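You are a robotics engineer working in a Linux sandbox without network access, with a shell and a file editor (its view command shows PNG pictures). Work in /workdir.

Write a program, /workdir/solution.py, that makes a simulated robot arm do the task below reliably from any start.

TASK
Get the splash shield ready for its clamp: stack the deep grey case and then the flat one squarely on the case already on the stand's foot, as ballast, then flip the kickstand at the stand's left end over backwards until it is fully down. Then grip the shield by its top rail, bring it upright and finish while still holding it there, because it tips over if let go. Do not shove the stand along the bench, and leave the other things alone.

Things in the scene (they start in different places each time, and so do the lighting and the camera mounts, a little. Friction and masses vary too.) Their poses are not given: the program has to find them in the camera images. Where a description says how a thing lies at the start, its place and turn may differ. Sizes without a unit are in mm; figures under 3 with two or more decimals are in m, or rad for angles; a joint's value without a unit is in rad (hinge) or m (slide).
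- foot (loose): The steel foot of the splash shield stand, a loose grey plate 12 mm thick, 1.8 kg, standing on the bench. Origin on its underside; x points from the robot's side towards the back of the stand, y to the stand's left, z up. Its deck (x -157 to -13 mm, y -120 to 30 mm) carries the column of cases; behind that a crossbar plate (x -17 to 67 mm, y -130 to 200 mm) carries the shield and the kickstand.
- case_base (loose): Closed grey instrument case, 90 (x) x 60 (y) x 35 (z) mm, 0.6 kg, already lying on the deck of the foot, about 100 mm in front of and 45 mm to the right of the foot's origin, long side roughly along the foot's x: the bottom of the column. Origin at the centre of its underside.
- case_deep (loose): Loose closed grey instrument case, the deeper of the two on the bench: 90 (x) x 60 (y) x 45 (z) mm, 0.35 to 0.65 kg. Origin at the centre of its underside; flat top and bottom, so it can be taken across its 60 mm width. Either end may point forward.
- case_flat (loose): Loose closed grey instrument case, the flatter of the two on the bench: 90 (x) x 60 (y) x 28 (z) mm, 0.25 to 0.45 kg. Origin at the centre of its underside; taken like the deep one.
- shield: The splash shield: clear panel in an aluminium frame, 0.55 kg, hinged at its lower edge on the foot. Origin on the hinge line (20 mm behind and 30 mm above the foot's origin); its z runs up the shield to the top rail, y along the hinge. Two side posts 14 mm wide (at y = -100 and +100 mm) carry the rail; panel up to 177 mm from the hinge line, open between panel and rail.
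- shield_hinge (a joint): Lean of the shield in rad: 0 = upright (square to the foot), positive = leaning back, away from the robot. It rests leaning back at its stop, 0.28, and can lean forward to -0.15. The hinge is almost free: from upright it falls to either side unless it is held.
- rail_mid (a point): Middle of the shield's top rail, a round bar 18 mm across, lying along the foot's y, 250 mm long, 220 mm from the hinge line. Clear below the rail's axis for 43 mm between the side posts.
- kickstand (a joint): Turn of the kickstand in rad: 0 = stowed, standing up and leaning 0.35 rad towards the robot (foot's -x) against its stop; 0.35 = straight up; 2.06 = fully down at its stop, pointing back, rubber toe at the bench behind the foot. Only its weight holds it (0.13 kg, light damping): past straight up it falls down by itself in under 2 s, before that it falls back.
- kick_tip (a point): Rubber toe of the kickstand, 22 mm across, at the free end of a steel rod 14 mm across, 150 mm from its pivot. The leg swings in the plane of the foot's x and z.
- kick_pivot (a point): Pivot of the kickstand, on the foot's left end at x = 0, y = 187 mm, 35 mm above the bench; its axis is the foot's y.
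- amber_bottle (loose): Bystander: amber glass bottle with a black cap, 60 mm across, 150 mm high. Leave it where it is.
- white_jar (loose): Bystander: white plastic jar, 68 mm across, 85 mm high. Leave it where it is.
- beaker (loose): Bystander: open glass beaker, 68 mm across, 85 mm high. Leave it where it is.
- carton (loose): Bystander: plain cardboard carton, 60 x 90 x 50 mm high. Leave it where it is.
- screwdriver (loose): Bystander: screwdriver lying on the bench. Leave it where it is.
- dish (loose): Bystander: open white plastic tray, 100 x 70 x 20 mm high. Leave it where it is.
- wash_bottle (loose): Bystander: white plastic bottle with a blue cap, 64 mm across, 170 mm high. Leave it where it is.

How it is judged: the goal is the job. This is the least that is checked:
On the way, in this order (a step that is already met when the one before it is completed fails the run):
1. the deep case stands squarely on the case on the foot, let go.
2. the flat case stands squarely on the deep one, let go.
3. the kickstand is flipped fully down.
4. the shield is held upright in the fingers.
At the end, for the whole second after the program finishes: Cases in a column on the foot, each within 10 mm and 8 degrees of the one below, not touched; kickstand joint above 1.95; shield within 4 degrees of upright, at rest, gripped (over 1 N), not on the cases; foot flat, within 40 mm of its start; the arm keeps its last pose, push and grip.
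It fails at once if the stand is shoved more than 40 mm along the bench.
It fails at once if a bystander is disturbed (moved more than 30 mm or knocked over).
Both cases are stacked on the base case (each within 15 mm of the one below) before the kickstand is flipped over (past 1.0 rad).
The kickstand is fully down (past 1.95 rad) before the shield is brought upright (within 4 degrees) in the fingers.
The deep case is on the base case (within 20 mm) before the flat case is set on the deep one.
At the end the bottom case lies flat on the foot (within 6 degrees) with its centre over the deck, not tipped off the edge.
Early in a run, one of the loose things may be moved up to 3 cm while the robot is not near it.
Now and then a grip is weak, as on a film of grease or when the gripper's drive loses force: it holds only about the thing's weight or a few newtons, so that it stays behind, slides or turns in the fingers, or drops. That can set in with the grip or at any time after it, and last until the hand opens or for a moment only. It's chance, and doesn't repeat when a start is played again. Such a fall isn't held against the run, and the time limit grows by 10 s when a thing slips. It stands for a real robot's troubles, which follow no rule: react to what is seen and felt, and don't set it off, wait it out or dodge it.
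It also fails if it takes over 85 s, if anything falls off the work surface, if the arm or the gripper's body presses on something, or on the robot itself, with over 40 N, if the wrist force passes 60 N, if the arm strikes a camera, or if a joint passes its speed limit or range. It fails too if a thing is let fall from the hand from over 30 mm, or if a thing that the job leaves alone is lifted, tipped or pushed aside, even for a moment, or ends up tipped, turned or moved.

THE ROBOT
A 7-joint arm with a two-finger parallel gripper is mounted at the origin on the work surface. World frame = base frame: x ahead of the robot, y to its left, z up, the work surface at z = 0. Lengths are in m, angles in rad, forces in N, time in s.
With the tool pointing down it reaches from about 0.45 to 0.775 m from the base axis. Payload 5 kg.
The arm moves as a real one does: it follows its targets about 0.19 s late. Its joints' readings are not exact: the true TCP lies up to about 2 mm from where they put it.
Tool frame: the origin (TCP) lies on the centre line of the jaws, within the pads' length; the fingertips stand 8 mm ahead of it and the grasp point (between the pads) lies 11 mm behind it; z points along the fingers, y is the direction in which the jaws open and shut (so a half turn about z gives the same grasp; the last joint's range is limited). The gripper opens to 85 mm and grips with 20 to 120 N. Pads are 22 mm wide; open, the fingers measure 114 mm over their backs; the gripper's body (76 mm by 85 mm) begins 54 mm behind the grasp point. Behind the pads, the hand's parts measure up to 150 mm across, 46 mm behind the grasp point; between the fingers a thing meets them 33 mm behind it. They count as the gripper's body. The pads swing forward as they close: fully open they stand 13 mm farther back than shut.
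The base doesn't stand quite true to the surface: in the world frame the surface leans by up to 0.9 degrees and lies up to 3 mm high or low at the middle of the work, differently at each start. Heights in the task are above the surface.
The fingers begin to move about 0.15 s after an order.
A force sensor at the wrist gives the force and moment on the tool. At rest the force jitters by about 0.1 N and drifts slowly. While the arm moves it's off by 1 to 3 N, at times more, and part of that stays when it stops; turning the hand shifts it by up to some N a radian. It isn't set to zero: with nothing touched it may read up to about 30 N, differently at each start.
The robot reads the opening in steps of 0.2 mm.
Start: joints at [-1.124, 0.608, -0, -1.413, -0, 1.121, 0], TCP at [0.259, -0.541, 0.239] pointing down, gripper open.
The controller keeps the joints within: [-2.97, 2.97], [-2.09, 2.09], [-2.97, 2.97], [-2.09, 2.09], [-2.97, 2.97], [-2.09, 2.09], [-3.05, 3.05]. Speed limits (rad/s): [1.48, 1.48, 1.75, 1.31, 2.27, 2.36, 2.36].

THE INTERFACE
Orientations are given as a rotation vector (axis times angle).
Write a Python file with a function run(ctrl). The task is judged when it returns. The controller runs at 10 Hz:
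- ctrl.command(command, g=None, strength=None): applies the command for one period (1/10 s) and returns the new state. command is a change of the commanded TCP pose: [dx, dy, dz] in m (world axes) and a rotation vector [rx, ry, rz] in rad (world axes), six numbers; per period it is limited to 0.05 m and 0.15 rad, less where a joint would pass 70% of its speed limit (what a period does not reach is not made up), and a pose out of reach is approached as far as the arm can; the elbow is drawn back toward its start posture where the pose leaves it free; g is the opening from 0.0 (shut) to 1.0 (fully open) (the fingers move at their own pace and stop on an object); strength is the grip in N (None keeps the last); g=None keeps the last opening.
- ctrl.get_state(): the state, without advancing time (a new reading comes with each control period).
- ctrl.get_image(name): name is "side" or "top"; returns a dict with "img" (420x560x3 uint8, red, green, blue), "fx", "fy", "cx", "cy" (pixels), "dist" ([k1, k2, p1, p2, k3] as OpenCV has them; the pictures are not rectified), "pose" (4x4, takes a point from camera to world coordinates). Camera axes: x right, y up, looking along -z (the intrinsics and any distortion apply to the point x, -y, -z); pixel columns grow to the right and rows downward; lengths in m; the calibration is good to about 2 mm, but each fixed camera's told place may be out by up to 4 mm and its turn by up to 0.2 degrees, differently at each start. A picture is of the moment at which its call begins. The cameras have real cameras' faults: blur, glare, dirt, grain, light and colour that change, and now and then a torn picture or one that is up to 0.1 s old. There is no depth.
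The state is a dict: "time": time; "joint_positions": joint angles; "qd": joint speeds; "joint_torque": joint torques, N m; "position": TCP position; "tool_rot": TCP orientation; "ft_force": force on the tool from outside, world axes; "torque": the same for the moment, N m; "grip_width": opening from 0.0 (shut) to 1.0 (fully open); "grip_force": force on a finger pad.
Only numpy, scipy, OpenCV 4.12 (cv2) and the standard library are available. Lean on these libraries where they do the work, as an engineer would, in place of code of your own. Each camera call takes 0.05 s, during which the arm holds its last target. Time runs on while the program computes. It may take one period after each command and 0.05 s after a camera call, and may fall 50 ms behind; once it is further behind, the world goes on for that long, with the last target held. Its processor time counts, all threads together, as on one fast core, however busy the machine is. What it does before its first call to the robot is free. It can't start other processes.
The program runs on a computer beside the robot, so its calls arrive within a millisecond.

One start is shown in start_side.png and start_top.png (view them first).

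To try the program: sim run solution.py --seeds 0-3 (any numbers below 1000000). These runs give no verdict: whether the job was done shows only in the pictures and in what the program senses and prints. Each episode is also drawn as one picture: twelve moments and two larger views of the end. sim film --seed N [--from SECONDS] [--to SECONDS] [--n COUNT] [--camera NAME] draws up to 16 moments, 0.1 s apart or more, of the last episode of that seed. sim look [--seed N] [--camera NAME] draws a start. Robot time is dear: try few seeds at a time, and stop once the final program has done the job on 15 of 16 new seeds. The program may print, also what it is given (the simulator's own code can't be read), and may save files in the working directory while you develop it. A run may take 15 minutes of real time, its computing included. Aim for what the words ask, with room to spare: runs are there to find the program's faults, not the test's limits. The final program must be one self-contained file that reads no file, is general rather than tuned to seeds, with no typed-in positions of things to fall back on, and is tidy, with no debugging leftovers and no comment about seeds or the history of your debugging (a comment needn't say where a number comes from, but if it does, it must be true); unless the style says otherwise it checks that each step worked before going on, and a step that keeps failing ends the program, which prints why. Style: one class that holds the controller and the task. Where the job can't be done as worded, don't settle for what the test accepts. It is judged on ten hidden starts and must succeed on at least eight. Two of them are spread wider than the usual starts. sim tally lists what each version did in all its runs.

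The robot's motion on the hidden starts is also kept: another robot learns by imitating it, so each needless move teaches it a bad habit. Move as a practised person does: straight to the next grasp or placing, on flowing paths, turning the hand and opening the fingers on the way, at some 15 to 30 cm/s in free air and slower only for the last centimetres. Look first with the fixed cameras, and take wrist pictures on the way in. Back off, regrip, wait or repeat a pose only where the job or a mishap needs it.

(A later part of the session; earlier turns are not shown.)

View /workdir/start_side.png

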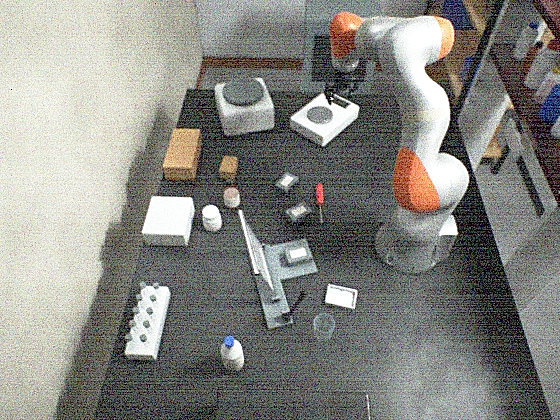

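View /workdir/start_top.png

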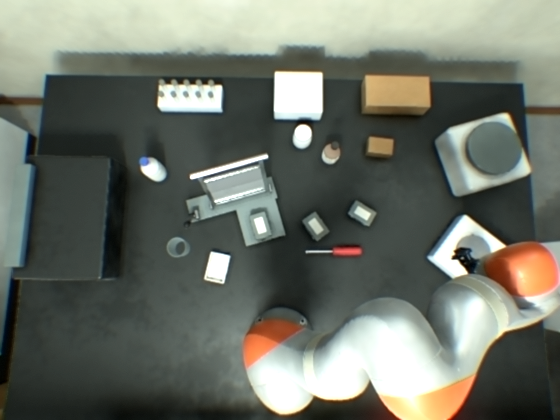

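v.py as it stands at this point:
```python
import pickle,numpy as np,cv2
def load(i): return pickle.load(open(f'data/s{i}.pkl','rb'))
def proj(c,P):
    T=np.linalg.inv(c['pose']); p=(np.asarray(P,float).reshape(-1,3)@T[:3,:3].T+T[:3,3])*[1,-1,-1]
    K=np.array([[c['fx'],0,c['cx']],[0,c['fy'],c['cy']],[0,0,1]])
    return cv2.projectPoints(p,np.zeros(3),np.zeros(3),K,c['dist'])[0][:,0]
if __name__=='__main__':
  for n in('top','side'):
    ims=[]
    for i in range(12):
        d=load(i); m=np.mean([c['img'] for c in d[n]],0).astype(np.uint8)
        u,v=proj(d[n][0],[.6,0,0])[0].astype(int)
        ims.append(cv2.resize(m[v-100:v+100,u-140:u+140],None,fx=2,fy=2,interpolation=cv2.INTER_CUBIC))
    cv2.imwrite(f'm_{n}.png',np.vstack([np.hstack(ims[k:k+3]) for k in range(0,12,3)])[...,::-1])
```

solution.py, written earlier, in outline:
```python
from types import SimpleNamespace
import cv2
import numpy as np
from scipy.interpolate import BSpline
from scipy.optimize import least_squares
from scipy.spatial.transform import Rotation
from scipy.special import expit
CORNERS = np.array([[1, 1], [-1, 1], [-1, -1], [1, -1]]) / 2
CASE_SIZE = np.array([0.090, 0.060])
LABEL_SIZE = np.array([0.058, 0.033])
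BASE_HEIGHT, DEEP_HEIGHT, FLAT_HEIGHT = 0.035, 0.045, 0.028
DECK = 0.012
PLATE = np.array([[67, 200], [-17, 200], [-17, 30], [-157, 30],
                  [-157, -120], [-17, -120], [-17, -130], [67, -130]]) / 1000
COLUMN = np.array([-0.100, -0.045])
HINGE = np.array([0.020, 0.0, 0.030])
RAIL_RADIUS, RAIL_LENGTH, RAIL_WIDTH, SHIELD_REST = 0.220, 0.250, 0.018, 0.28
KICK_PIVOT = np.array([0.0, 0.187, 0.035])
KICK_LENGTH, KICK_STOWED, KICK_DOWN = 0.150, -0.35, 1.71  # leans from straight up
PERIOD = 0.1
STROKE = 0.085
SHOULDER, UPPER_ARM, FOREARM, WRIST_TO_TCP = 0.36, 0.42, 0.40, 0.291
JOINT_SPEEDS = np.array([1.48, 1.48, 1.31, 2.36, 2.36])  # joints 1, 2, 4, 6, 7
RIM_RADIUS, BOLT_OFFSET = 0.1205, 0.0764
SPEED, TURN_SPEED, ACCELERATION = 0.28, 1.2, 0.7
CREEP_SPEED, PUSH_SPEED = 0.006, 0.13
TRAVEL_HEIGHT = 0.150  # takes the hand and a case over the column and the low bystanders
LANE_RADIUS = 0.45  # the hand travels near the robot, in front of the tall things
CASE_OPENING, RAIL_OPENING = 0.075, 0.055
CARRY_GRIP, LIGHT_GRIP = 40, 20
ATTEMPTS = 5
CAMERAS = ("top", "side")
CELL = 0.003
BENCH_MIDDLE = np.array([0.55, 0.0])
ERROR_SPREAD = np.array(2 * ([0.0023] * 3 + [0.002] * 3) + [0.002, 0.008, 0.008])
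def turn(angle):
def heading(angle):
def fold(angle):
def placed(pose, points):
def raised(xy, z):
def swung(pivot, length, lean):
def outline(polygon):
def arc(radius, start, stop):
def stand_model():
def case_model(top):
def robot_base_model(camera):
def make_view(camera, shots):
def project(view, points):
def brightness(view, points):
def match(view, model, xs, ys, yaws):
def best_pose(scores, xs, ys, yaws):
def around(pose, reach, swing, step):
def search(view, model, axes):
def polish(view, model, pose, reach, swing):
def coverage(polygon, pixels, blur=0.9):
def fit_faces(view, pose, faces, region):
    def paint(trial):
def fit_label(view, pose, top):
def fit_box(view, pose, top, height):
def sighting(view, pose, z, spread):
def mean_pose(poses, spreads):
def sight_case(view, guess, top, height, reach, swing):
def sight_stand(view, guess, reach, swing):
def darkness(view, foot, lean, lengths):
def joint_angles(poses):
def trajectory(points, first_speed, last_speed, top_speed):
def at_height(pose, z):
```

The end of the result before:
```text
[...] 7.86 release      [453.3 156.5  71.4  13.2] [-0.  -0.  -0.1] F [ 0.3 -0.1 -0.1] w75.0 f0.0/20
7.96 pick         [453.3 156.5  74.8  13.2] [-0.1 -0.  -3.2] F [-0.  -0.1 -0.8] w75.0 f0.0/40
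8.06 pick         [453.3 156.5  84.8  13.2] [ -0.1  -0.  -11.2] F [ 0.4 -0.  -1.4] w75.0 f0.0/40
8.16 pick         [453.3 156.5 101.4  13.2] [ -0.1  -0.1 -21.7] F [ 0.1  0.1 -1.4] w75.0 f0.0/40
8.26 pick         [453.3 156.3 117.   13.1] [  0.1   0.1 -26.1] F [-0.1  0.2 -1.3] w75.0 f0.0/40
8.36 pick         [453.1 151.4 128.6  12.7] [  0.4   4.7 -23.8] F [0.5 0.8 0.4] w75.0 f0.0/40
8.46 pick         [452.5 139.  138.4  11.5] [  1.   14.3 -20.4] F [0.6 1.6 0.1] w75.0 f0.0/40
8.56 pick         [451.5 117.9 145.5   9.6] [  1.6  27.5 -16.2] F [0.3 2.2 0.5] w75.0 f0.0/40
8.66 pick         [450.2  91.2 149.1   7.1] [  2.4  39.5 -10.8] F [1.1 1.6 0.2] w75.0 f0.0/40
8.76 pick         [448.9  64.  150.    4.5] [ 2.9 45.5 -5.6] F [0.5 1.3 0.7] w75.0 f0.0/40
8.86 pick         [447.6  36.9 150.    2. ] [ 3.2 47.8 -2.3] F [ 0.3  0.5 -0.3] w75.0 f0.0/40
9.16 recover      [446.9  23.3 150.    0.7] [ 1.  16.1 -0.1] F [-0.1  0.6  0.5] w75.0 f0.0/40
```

```bash
cd /workdir; cat > crop.py <<'E'
import pickle,sys,numpy as np,cv2
from solution import *
out=[]
for seed in sys.argv[2:]:
    d=pickle.load(open(f'logs/s{seed}.pkl','rb'))
    for t,n,ph,r in d['imgs']:
        if ph in sys.argv[1].split(','):
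            v=make_view(n,[r]); u=project(v,placed(d['foot'],[-.02,.04,.1])).astype(int)
            im=np.pad(r['img'],((70,70),(70,70),(0,0)))[u[1]:u[1]+140,u[0]:u[0]+140]
            im=cv2.resize(im,None,fx=3,fy=3,interpolation=cv2.INTER_CUBIC); cv2.putText(im,f'{seed} {t:.1f} {n}',(5,15),0,.5,(255,255,0)); out.append(im)
out=out[:16]; out+=[out[0]*0]*(-len(out)%4)
cv2.imwrite('a.png',np.vstack([np.hstack(out[k:k+4]) for k in range(0,len(out),4)])[...,::-1])
E
python3 crop.py check_placing 33
```

View /workdir/a.png

View /workdir/pics/film_50_33.png

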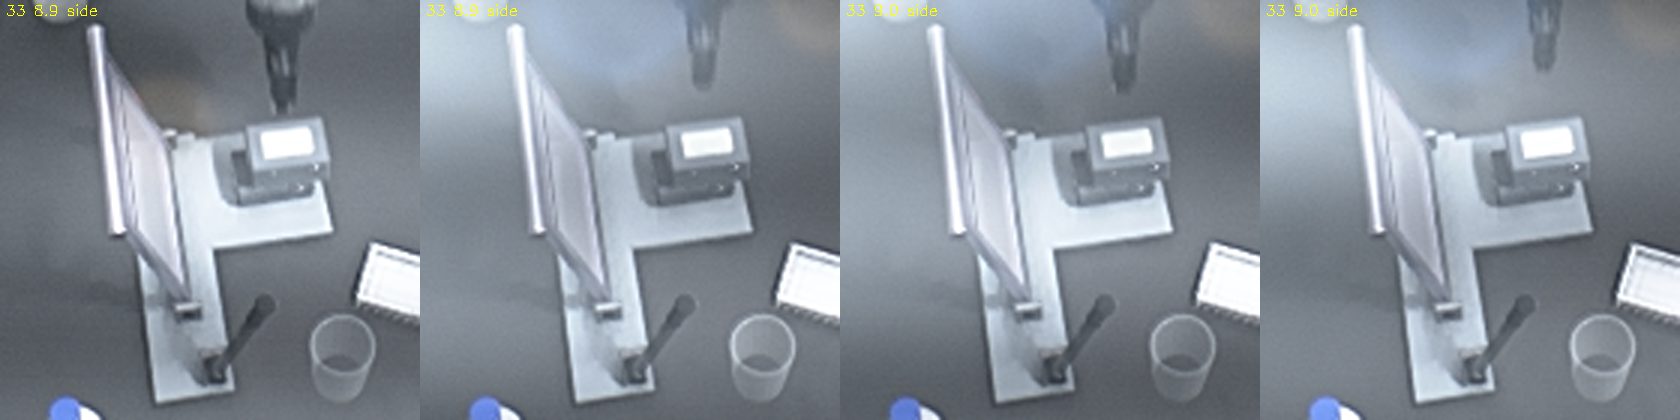

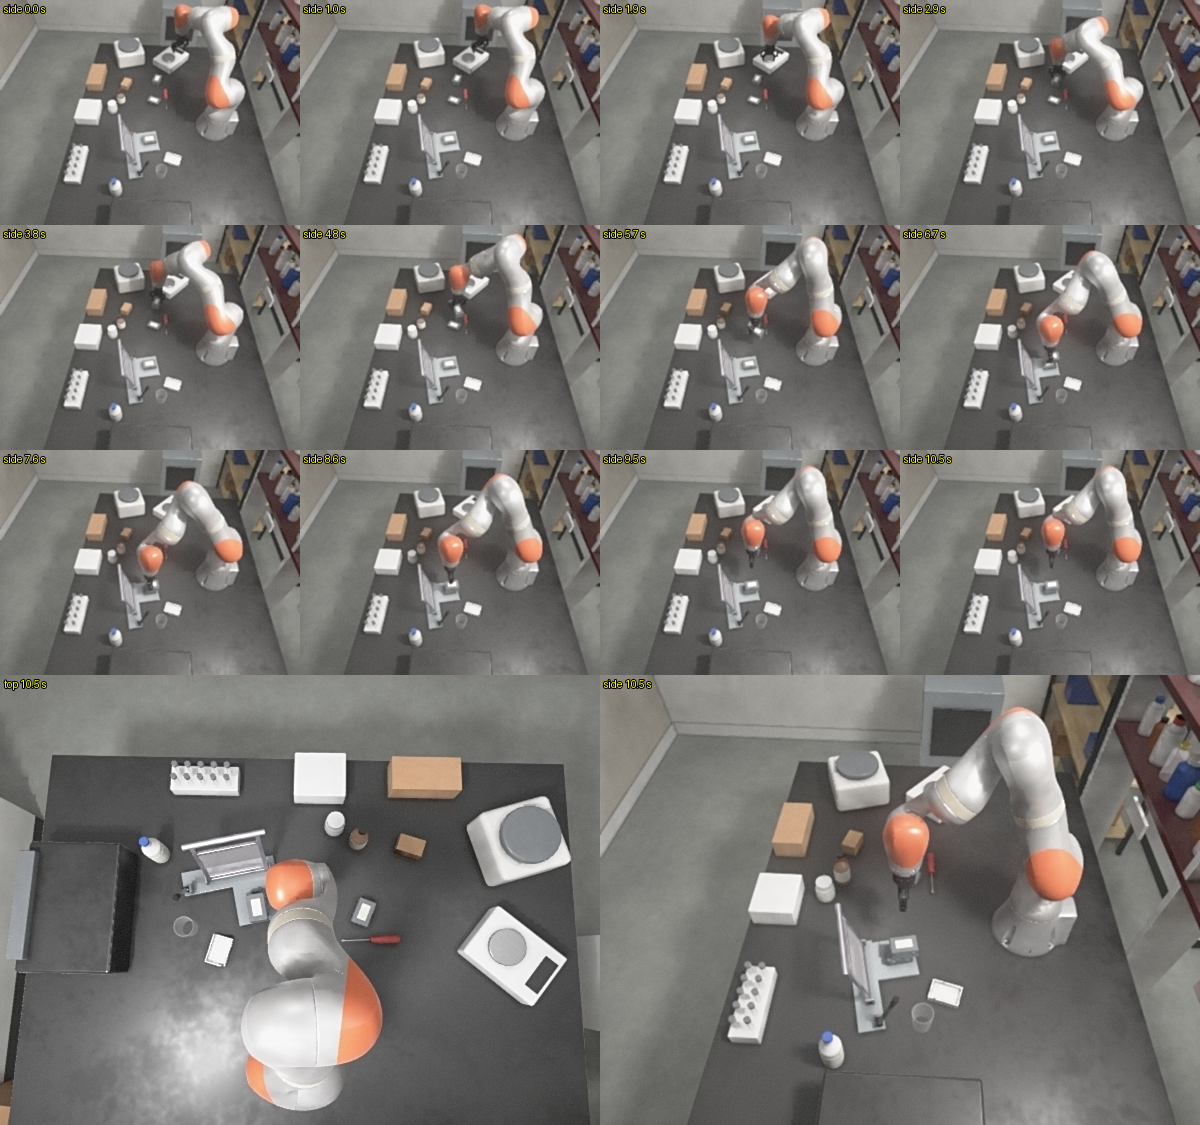

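```bash
cd /workdir; sim film --seed 33 --from 2.0 --to 3.5 --n 16 --camera side; python3 - <<'E'
import pickle,numpy as np,cv2
from solution import *
d=pickle.load(open('logs/s33.pkl','rb')); print(d['cases'],d['errors'])
for ph,t,g,st,s in d['log']:
    print('%.2f'%s['time'],np.round(Rotation.from_rotvec(s['tool_rot']).as_matrix()[:,2],3),np.round(s['torque'],3),np.round(s['joint_positions'],2)) if int(s['time']*10)%3==0 else 0
E
```

```text
picture: /workdir/pics/part_0_33.png
[array([0.4533416 , 0.15654284, 0.22959069]), array([0.4533416 , 0.15654284, 0.22959069]), array([ 0.43576177, -0.2096653 ,  2.77540124])] [-3.88896585e-04  4.18646125e-05  6.26985202e-04  9.39386224e-05
  4.67577070e-04 -2.57810027e-04 -1.13396437e-03  5.11544563e-04
 -5.70918151e-04  1.01671824e-03  1.12208007e-03 -7.49384046e-04
 -1.75486077e-04  7.77397330e-04  1.47181866e-03]
1.21 [ 0. -0. -1.] [-0.053  0.09   0.002] [-1.12  0.61 -0.   -1.42  0.    1.12  0.01]
1.51 [-0. -0. -1.] [-0.066  0.118  0.014] [-1.08  0.61 -0.01 -1.44  0.01  1.09  0.1 ]
1.81 [ 0.  0. -1.] [-0.02   0.081  0.002] [-0.97  0.62 -0.04 -1.49  0.03  1.03  0.36]
2.16 [ 0.  0. -1.] [ 0.028  0.055 -0.003] [-0.81  0.68 -0.08 -1.5   0.06  0.97  0.74]
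2.41 [ 0. -0. -1.] [0.02  0.061 0.001] [-0.76  0.73 -0.1  -1.49  0.08  0.93  0.89]
2.71 [-0.  0. -1.] [ 0.025  0.063 -0.007] [-0.75  0.84 -0.09 -1.49  0.09  0.82  0.95]
3.01 [-0.  0. -1.] [ 0.021  0.069 -0.002] [-0.75  0.92 -0.08 -1.48  0.09  0.75  0.96]
3.31 [ 0. -0. -1.] [1.588 1.583 0.034] [-0.76  0.92 -0.07 -1.48  0.08  0.74  0.97]
3.61 [-0.001  0.001 -1.   ] [-0.082  0.106  0.001] [-0.76  0.91 -0.06 -1.48  0.07  0.75  0.97]
3.91 [-0.  0. -1.] [-0.141  0.088 -0.004] [-0.77  0.83 -0.06 -1.49  0.06  0.83  0.98]
4.21 [ 0.  0. -1.] [-0.241  0.101 -0.005] [-0.75  0.73 -0.03 -1.54  0.03  0.87  0.94]
4.51 [ 0.     0.001 -1.   ] [-0.127  0.072 -0.007] [-0.7   0.61  0.03 -1.69 -0.02  0.84  0.83]
4.81 [-0.     0.001 -1.   ] [-0.124  0.055  0.004] [-0.63  0.52  0.1  -1.84 -0.07  0.79  0.72]
5.11 [-0.  0. -1.] [-0.131  0.029  0.01 ] [-0.54  0.46  0.17 -1.94 -0.11  0.74  0.63]
5.71 [-0.001  0.    -1.   ] [-0.142 -0.034  0.01 ] [-0.34  0.43  0.3  -2.01 -0.19  0.72  0.52]
6.06 [-0. -0. -1.] [-0.133 -0.054  0.005] [-0.2   0.46  0.37 -1.98 -0.24  0.74  0.47]
6.36 [-0. -0. -1.] [ 0.05  -0.107  0.007] [-0.09  0.53  0.42 -1.92 -0.31  0.76  0.42]
6.66 [-0.  0. -1.] [ 0.029 -0.103 -0.001] [ 0.    0.6   0.41 -1.89 -0.34  0.72  0.39]
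6.96 [-0.001  0.    -1.   ] [-0.047 -0.111  0.007] [ 0.05  0.66  0.35 -1.89 -0.36  0.65  0.4 ]
7.26 [-0. -0. -1.] [-0.052 -0.107  0.014] [ 0.09  0.67  0.31 -1.89 -0.33  0.63  0.38]
7.56 [ 0.001  0.    -1.   ] [ 0.283  0.869 -0.056] [ 0.11  0.67  0.28 -1.89 -0.3   0.62  0.35]
7.86 [-0. -0. -1.] [-0.064 -0.029 -0.002] [ 0.13  0.67  0.26 -1.89 -0.28  0.61  0.33]
8.16 [-0. -0. -1.] [-0.061 -0.024  0.004] [ 0.14  0.65  0.25 -1.89 -0.26  0.63  0.31]
8.46 [ 0. -0. -1.] [-0.012 -0.034  0.006] [ 0.12  0.57  0.25 -1.89 -0.21  0.71  0.28]
8.76 [ 0. -0. -1.] [-0.023 -0.02   0.01 ] [ 0.05  0.5   0.24 -1.92 -0.17  0.75  0.23]
```

View /workdir/pics/part_0_33.png

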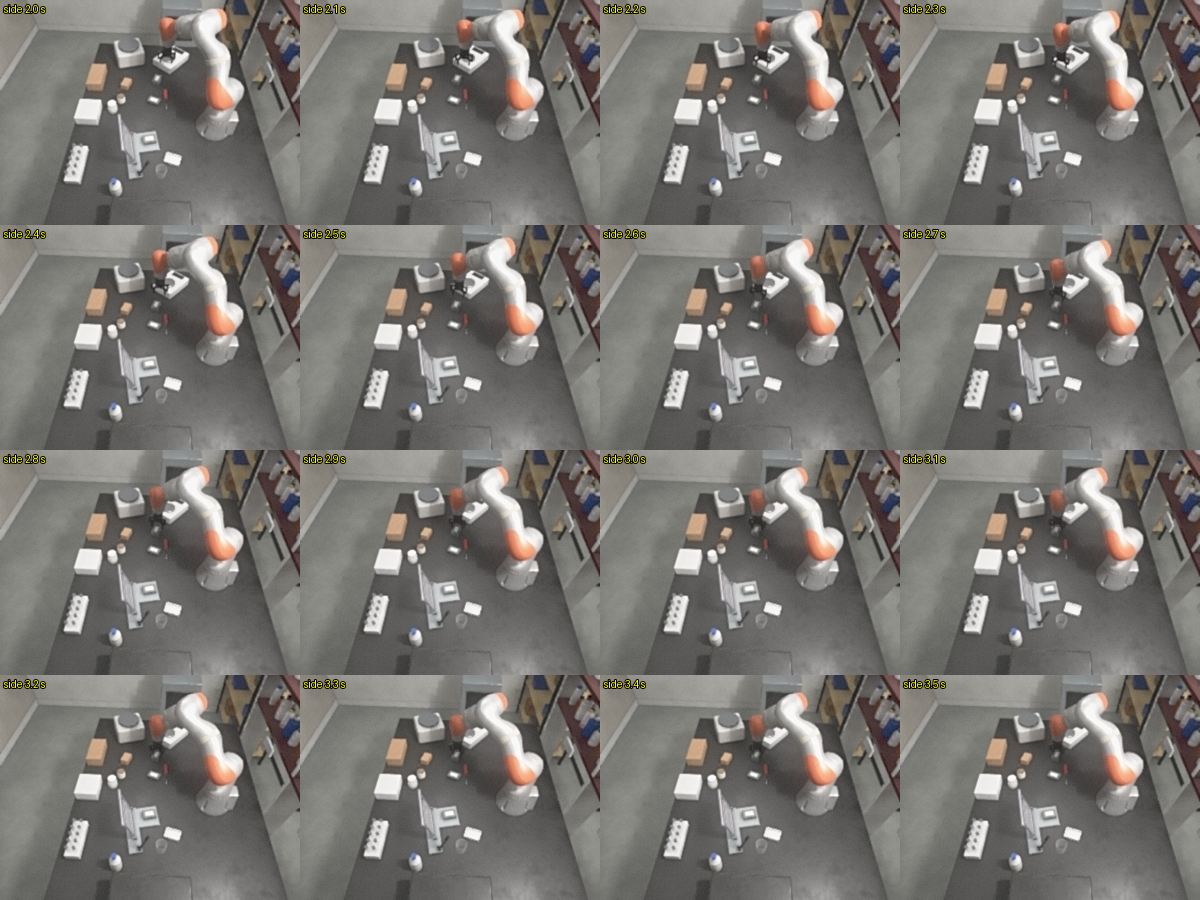

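```bash
cd /workdir; sim film --seed 33 --from 2.1 --to 2.7 --n 4 --camera side; python3 - <<'E'
import pickle,numpy as np,cv2,glob
from solution import *
print([(f,cv2.imread(f).shape) for f in glob.glob('pics/part*')])
d=pickle.load(open('logs/s33.pkl','rb'))
out=[]
for t,n,ph,r in d['imgs'][4:13]:
    v=make_view(n,[r]); P=np.array([.4188,-.4351,.045]); u=project(v,P).astype(int)
    im=cv2.resize(r['img'][u[1]-50:u[1]+50,u[0]-50:u[0]+50],None,fx=4,fy=4,interpolation=cv2.INTER_CUBIC); cv2.circle(im,tuple(np.int32((project(v,P)-u+50.5)*4)),2,(255,0,0)); cv2.putText(im,f'{t:.2f} {n}',(5,15),0,.5,(255,255,0)); out.append(im)
cv2.imwrite('a.png',np.vstack([np.hstack(out[k:k+3]) for k in range(0,9,3)])[...,::-1])
E
```

View /workdir/a.png

```text
picture: /workdir/pics/part_1_33.png
[('pics/part_0_33.png', (900, 1200, 3)), ('pics/part_1_33.png', (900, 1200, 3))]
```

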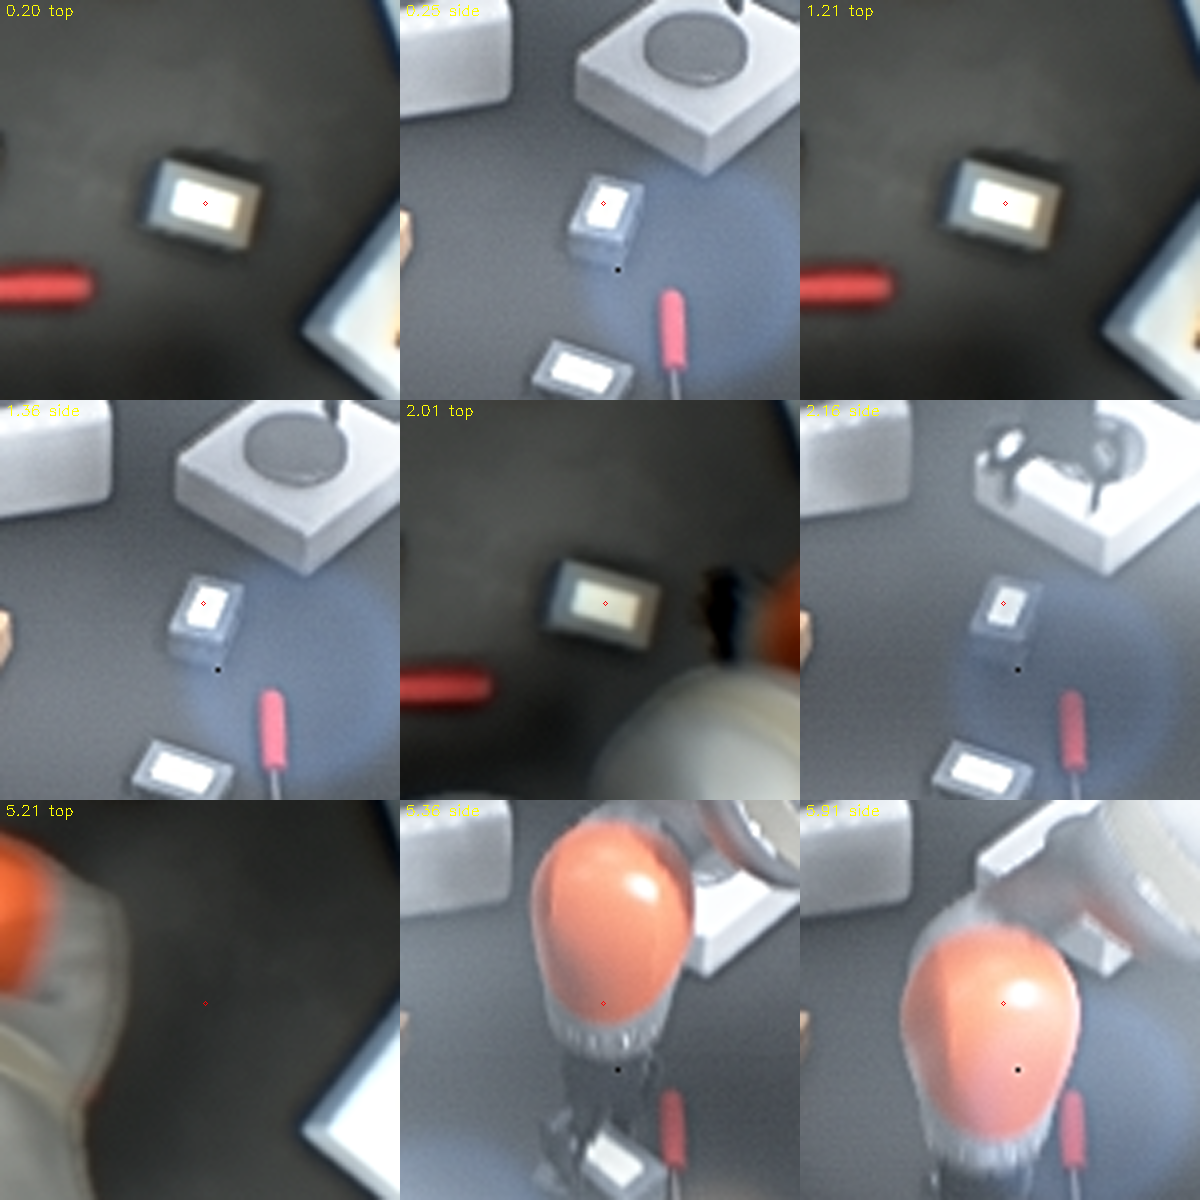

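```bash
cd /workdir; python3 - <<'E'
import cv2,numpy as np
a=cv2.imread('pics/part_1_33.png')
cv2.imwrite('a.png',np.hstack([cv2.resize(a[y+90:y+220,x+270:x+370],None,fx=4,fy=4,interpolation=cv2.INTER_CUBIC) for y in(0,450) for x in(0,600)]))
E
```

View /workdir/a.png

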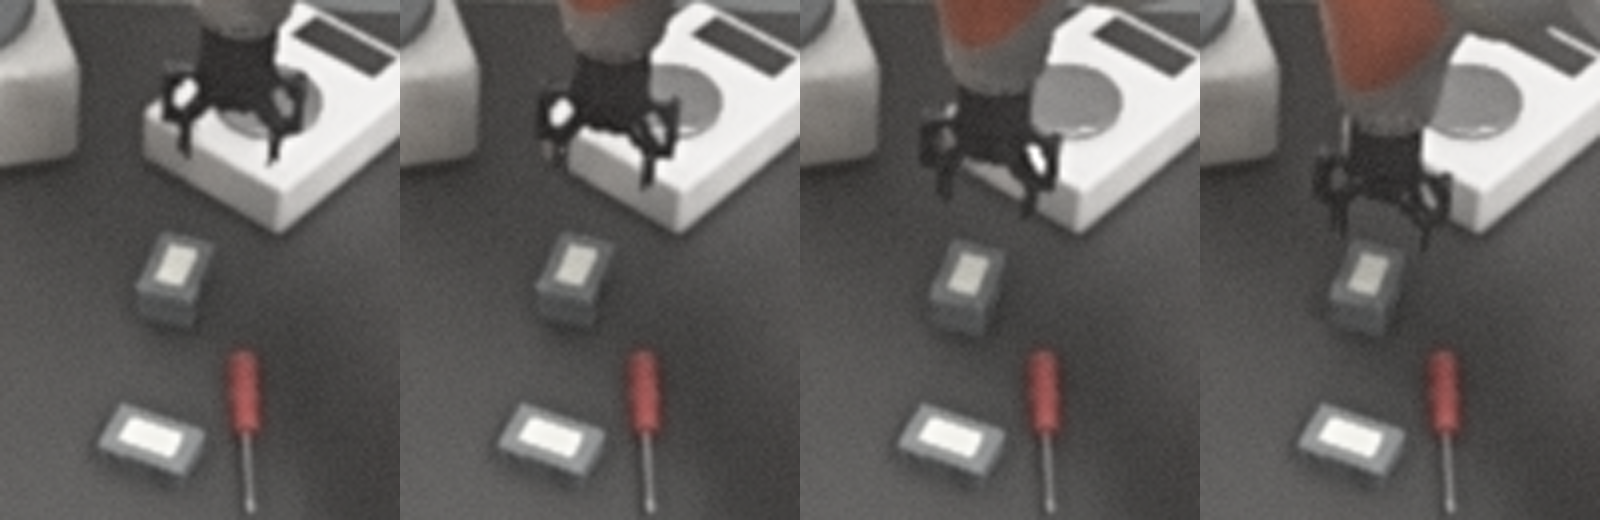

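```bash
cd /workdir; cat > t8.py <<'E'
from solution import *; import solution as S; from v import load; import sys
np.set_printoptions(precision=1,suppress=True,linewidth=200)
class C:
    def __init__(s,d): s.d=d; s.k={'top':0,'side':0}
    def get_state(s): return s.d['s']
    def get_image(s,n): s.k[n]+=1; return s.d[n][(s.k[n]-1)%4]
rows=[]
for i in range(48):
    d=load(i); T=ShieldTask(C(d)); T.survey()
    for n in CAMERAS:
        v=make_view(n,d[n][3:4])
        for c in (T.base,T.deep,T.flat):
            ref=c.pose+np.r_[sighting(v,c.pose,c.top,0).shift@T.errors,0]
            p,sc=search(v,[(*outline(CORNERS*LABEL_SIZE),c.top,1)],around(c.pose+[.011,-.01,.1],.042,20,10))
            q,e,k=fit_label(v,p,c.top)
            rows.append((sc,e,k,np.linalg.norm((q-ref)[:2])*1e3,57.3*fold(q[2]-ref[2]),i,n,c.name))
for r in sorted(rows):
    if r[0]<.9 or r[3]>3 or r[1]<.75: print('%.2f %.2f %4.0f err %5.1f %5.1f'%r[:5],*r[5:])
print(len(rows))
E
python3 t8.py
```

```text
0.47 0.53   59 err   5.5   0.3 42 side deep
0.51 0.55   27 err  14.9  -5.6 18 top base
0.53 0.74   25 err  22.1  -1.3 30 side flat
0.54 0.67   58 err  23.2  -0.7 26 side base
0.54 0.67   68 err  21.5  -3.1 31 side deep
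0.55 0.77  127 err  20.4   2.0 30 side deep
0.55 0.77   63 err  19.5  -1.5 45 top base
0.55 0.76   83 err  21.1  -1.1 9 top flat
0.56 0.77   85 err  20.5   1.9 7 side flat
0.56 0.76   15 err   1.5   0.5 16 side base
0.56 0.79  122 err  20.7  -1.2 19 side deep
0.56 0.77   84 err  22.1  -1.8 45 top flat
0.56 0.76  144 err  21.1   0.8 12 side deep
0.56 0.76   83 err  20.8   2.5 18 top deep
0.56 0.78  122 err  21.7   0.2 16 side deep
0.56 0.81  103 err  17.1  -1.1 15 top deep
0.57 0.77   67 err  25.4   0.2 9 top deep
0.57 0.82   98 err  20.5  -0.6 45 top deep
0.57 0.59   83 err  56.7  -9.9 12 side flat
0.57 0.72   92 err  19.8  -1.6 19 side base
0.57 0.78   69 err  19.5   0.7 18 side base
0.57 0.72   99 err  21.1   0.7 30 side base
0.58 0.63   67 err   1.0   0.4 42 side flat
0.58 0.30   71 err  58.7   7.6 37 top base
0.59 0.73   50 err  23.0   0.5 11 top deep
0.59 0.71   25 err   0.1   1.4 27 side deep
0.60 0.75   28 err   0.8   0.4 4 side deep
0.61 0.82   29 err   0.7   1.3 4 side flat
0.63 0.65   19 err   1.1  -1.1 31 side flat
0.63 0.63   82 err  19.2 -16.4 19 side flat
0.64 0.67   63 err   0.6   0.5 42 side base
0.65 0.75   52 err  16.3   4.3 30 top deep
0.65 0.64   25 err   2.8  -0.1 7 side deep
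0.66 0.66   53 err  11.1   1.2 23 side deep
0.66 0.48   80 err  66.2  -4.9 9 top base
0.67 0.84   18 err   3.7  -1.2 39 top flat
0.67 0.74   21 err   1.5   0.1 4 side base
0.67 0.75   14 err   0.3   0.3 29 side flat
0.67 0.55   42 err  10.6  -0.6 28 side deep
0.68 0.75   34 err   2.2  -3.2 16 side flat
0.69 0.73   44 err   1.3  -0.3 27 side flat
0.69 0.82   31 err   5.6   6.0 11 top flat
0.70 0.29   38 err   0.4   4.6 23 side flat
0.72 0.66   46 err   1.9  -0.8 14 side deep
0.72 0.56   42 err   8.7   0.2 25 side flat
0.73 0.63   33 err   0.5  -0.4 11 side flat
0.76 0.79   39 err   0.3  -0.5 18 side deep
0.77 0.69   38 err   1.7   0.2 38 side flat
0.77 0.72   36 err   2.2  -1.5 43 side flat
0.78 0.65   35 err   2.0  -0.6 47 side flat
0.79 0.73   47 err   1.7  -0.6 14 side flat
0.79 0.68   38 err   5.7  -0.8 35 side deep
0.79 0.80   39 err   0.7   0.3 37 top deep
0.81 0.81   44 err   0.8   0.4 41 side deep
0.81 0.65   56 err   7.7  -1.4 38 side deep
0.84 0.82   35 err   0.5   0.5 28 side flat
0.84 0.89   41 err   0.8  -0.2 18 top flat
0.85 0.83   48 err   2.6   0.2 26 side deep
0.85 0.83   41 err   1.3   0.4 25 side deep
0.86 0.72   48 err   1.2  -0.4 26 side flat
0.86 0.79   41 err   1.2   2.2 7 side base
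0.87 0.86   42 err   0.8   0.5 15 side flat
0.88 0.85   57 err   0.4   1.1 47 side deep
0.89 0.76   60 err   1.6  -1.0 41 side flat
0.89 0.86   53 err   0.6  -0.5 43 side deep
0.90 0.84   54 err   0.8  -0.8 37 top flat
0.90 0.82   51 err   0.2   0.4 22 side flat
0.91 0.74   66 err   0.1  -0.2 22 side deep
0.98 0.81   86 err   4.5   0.2 11 side deep
288
```

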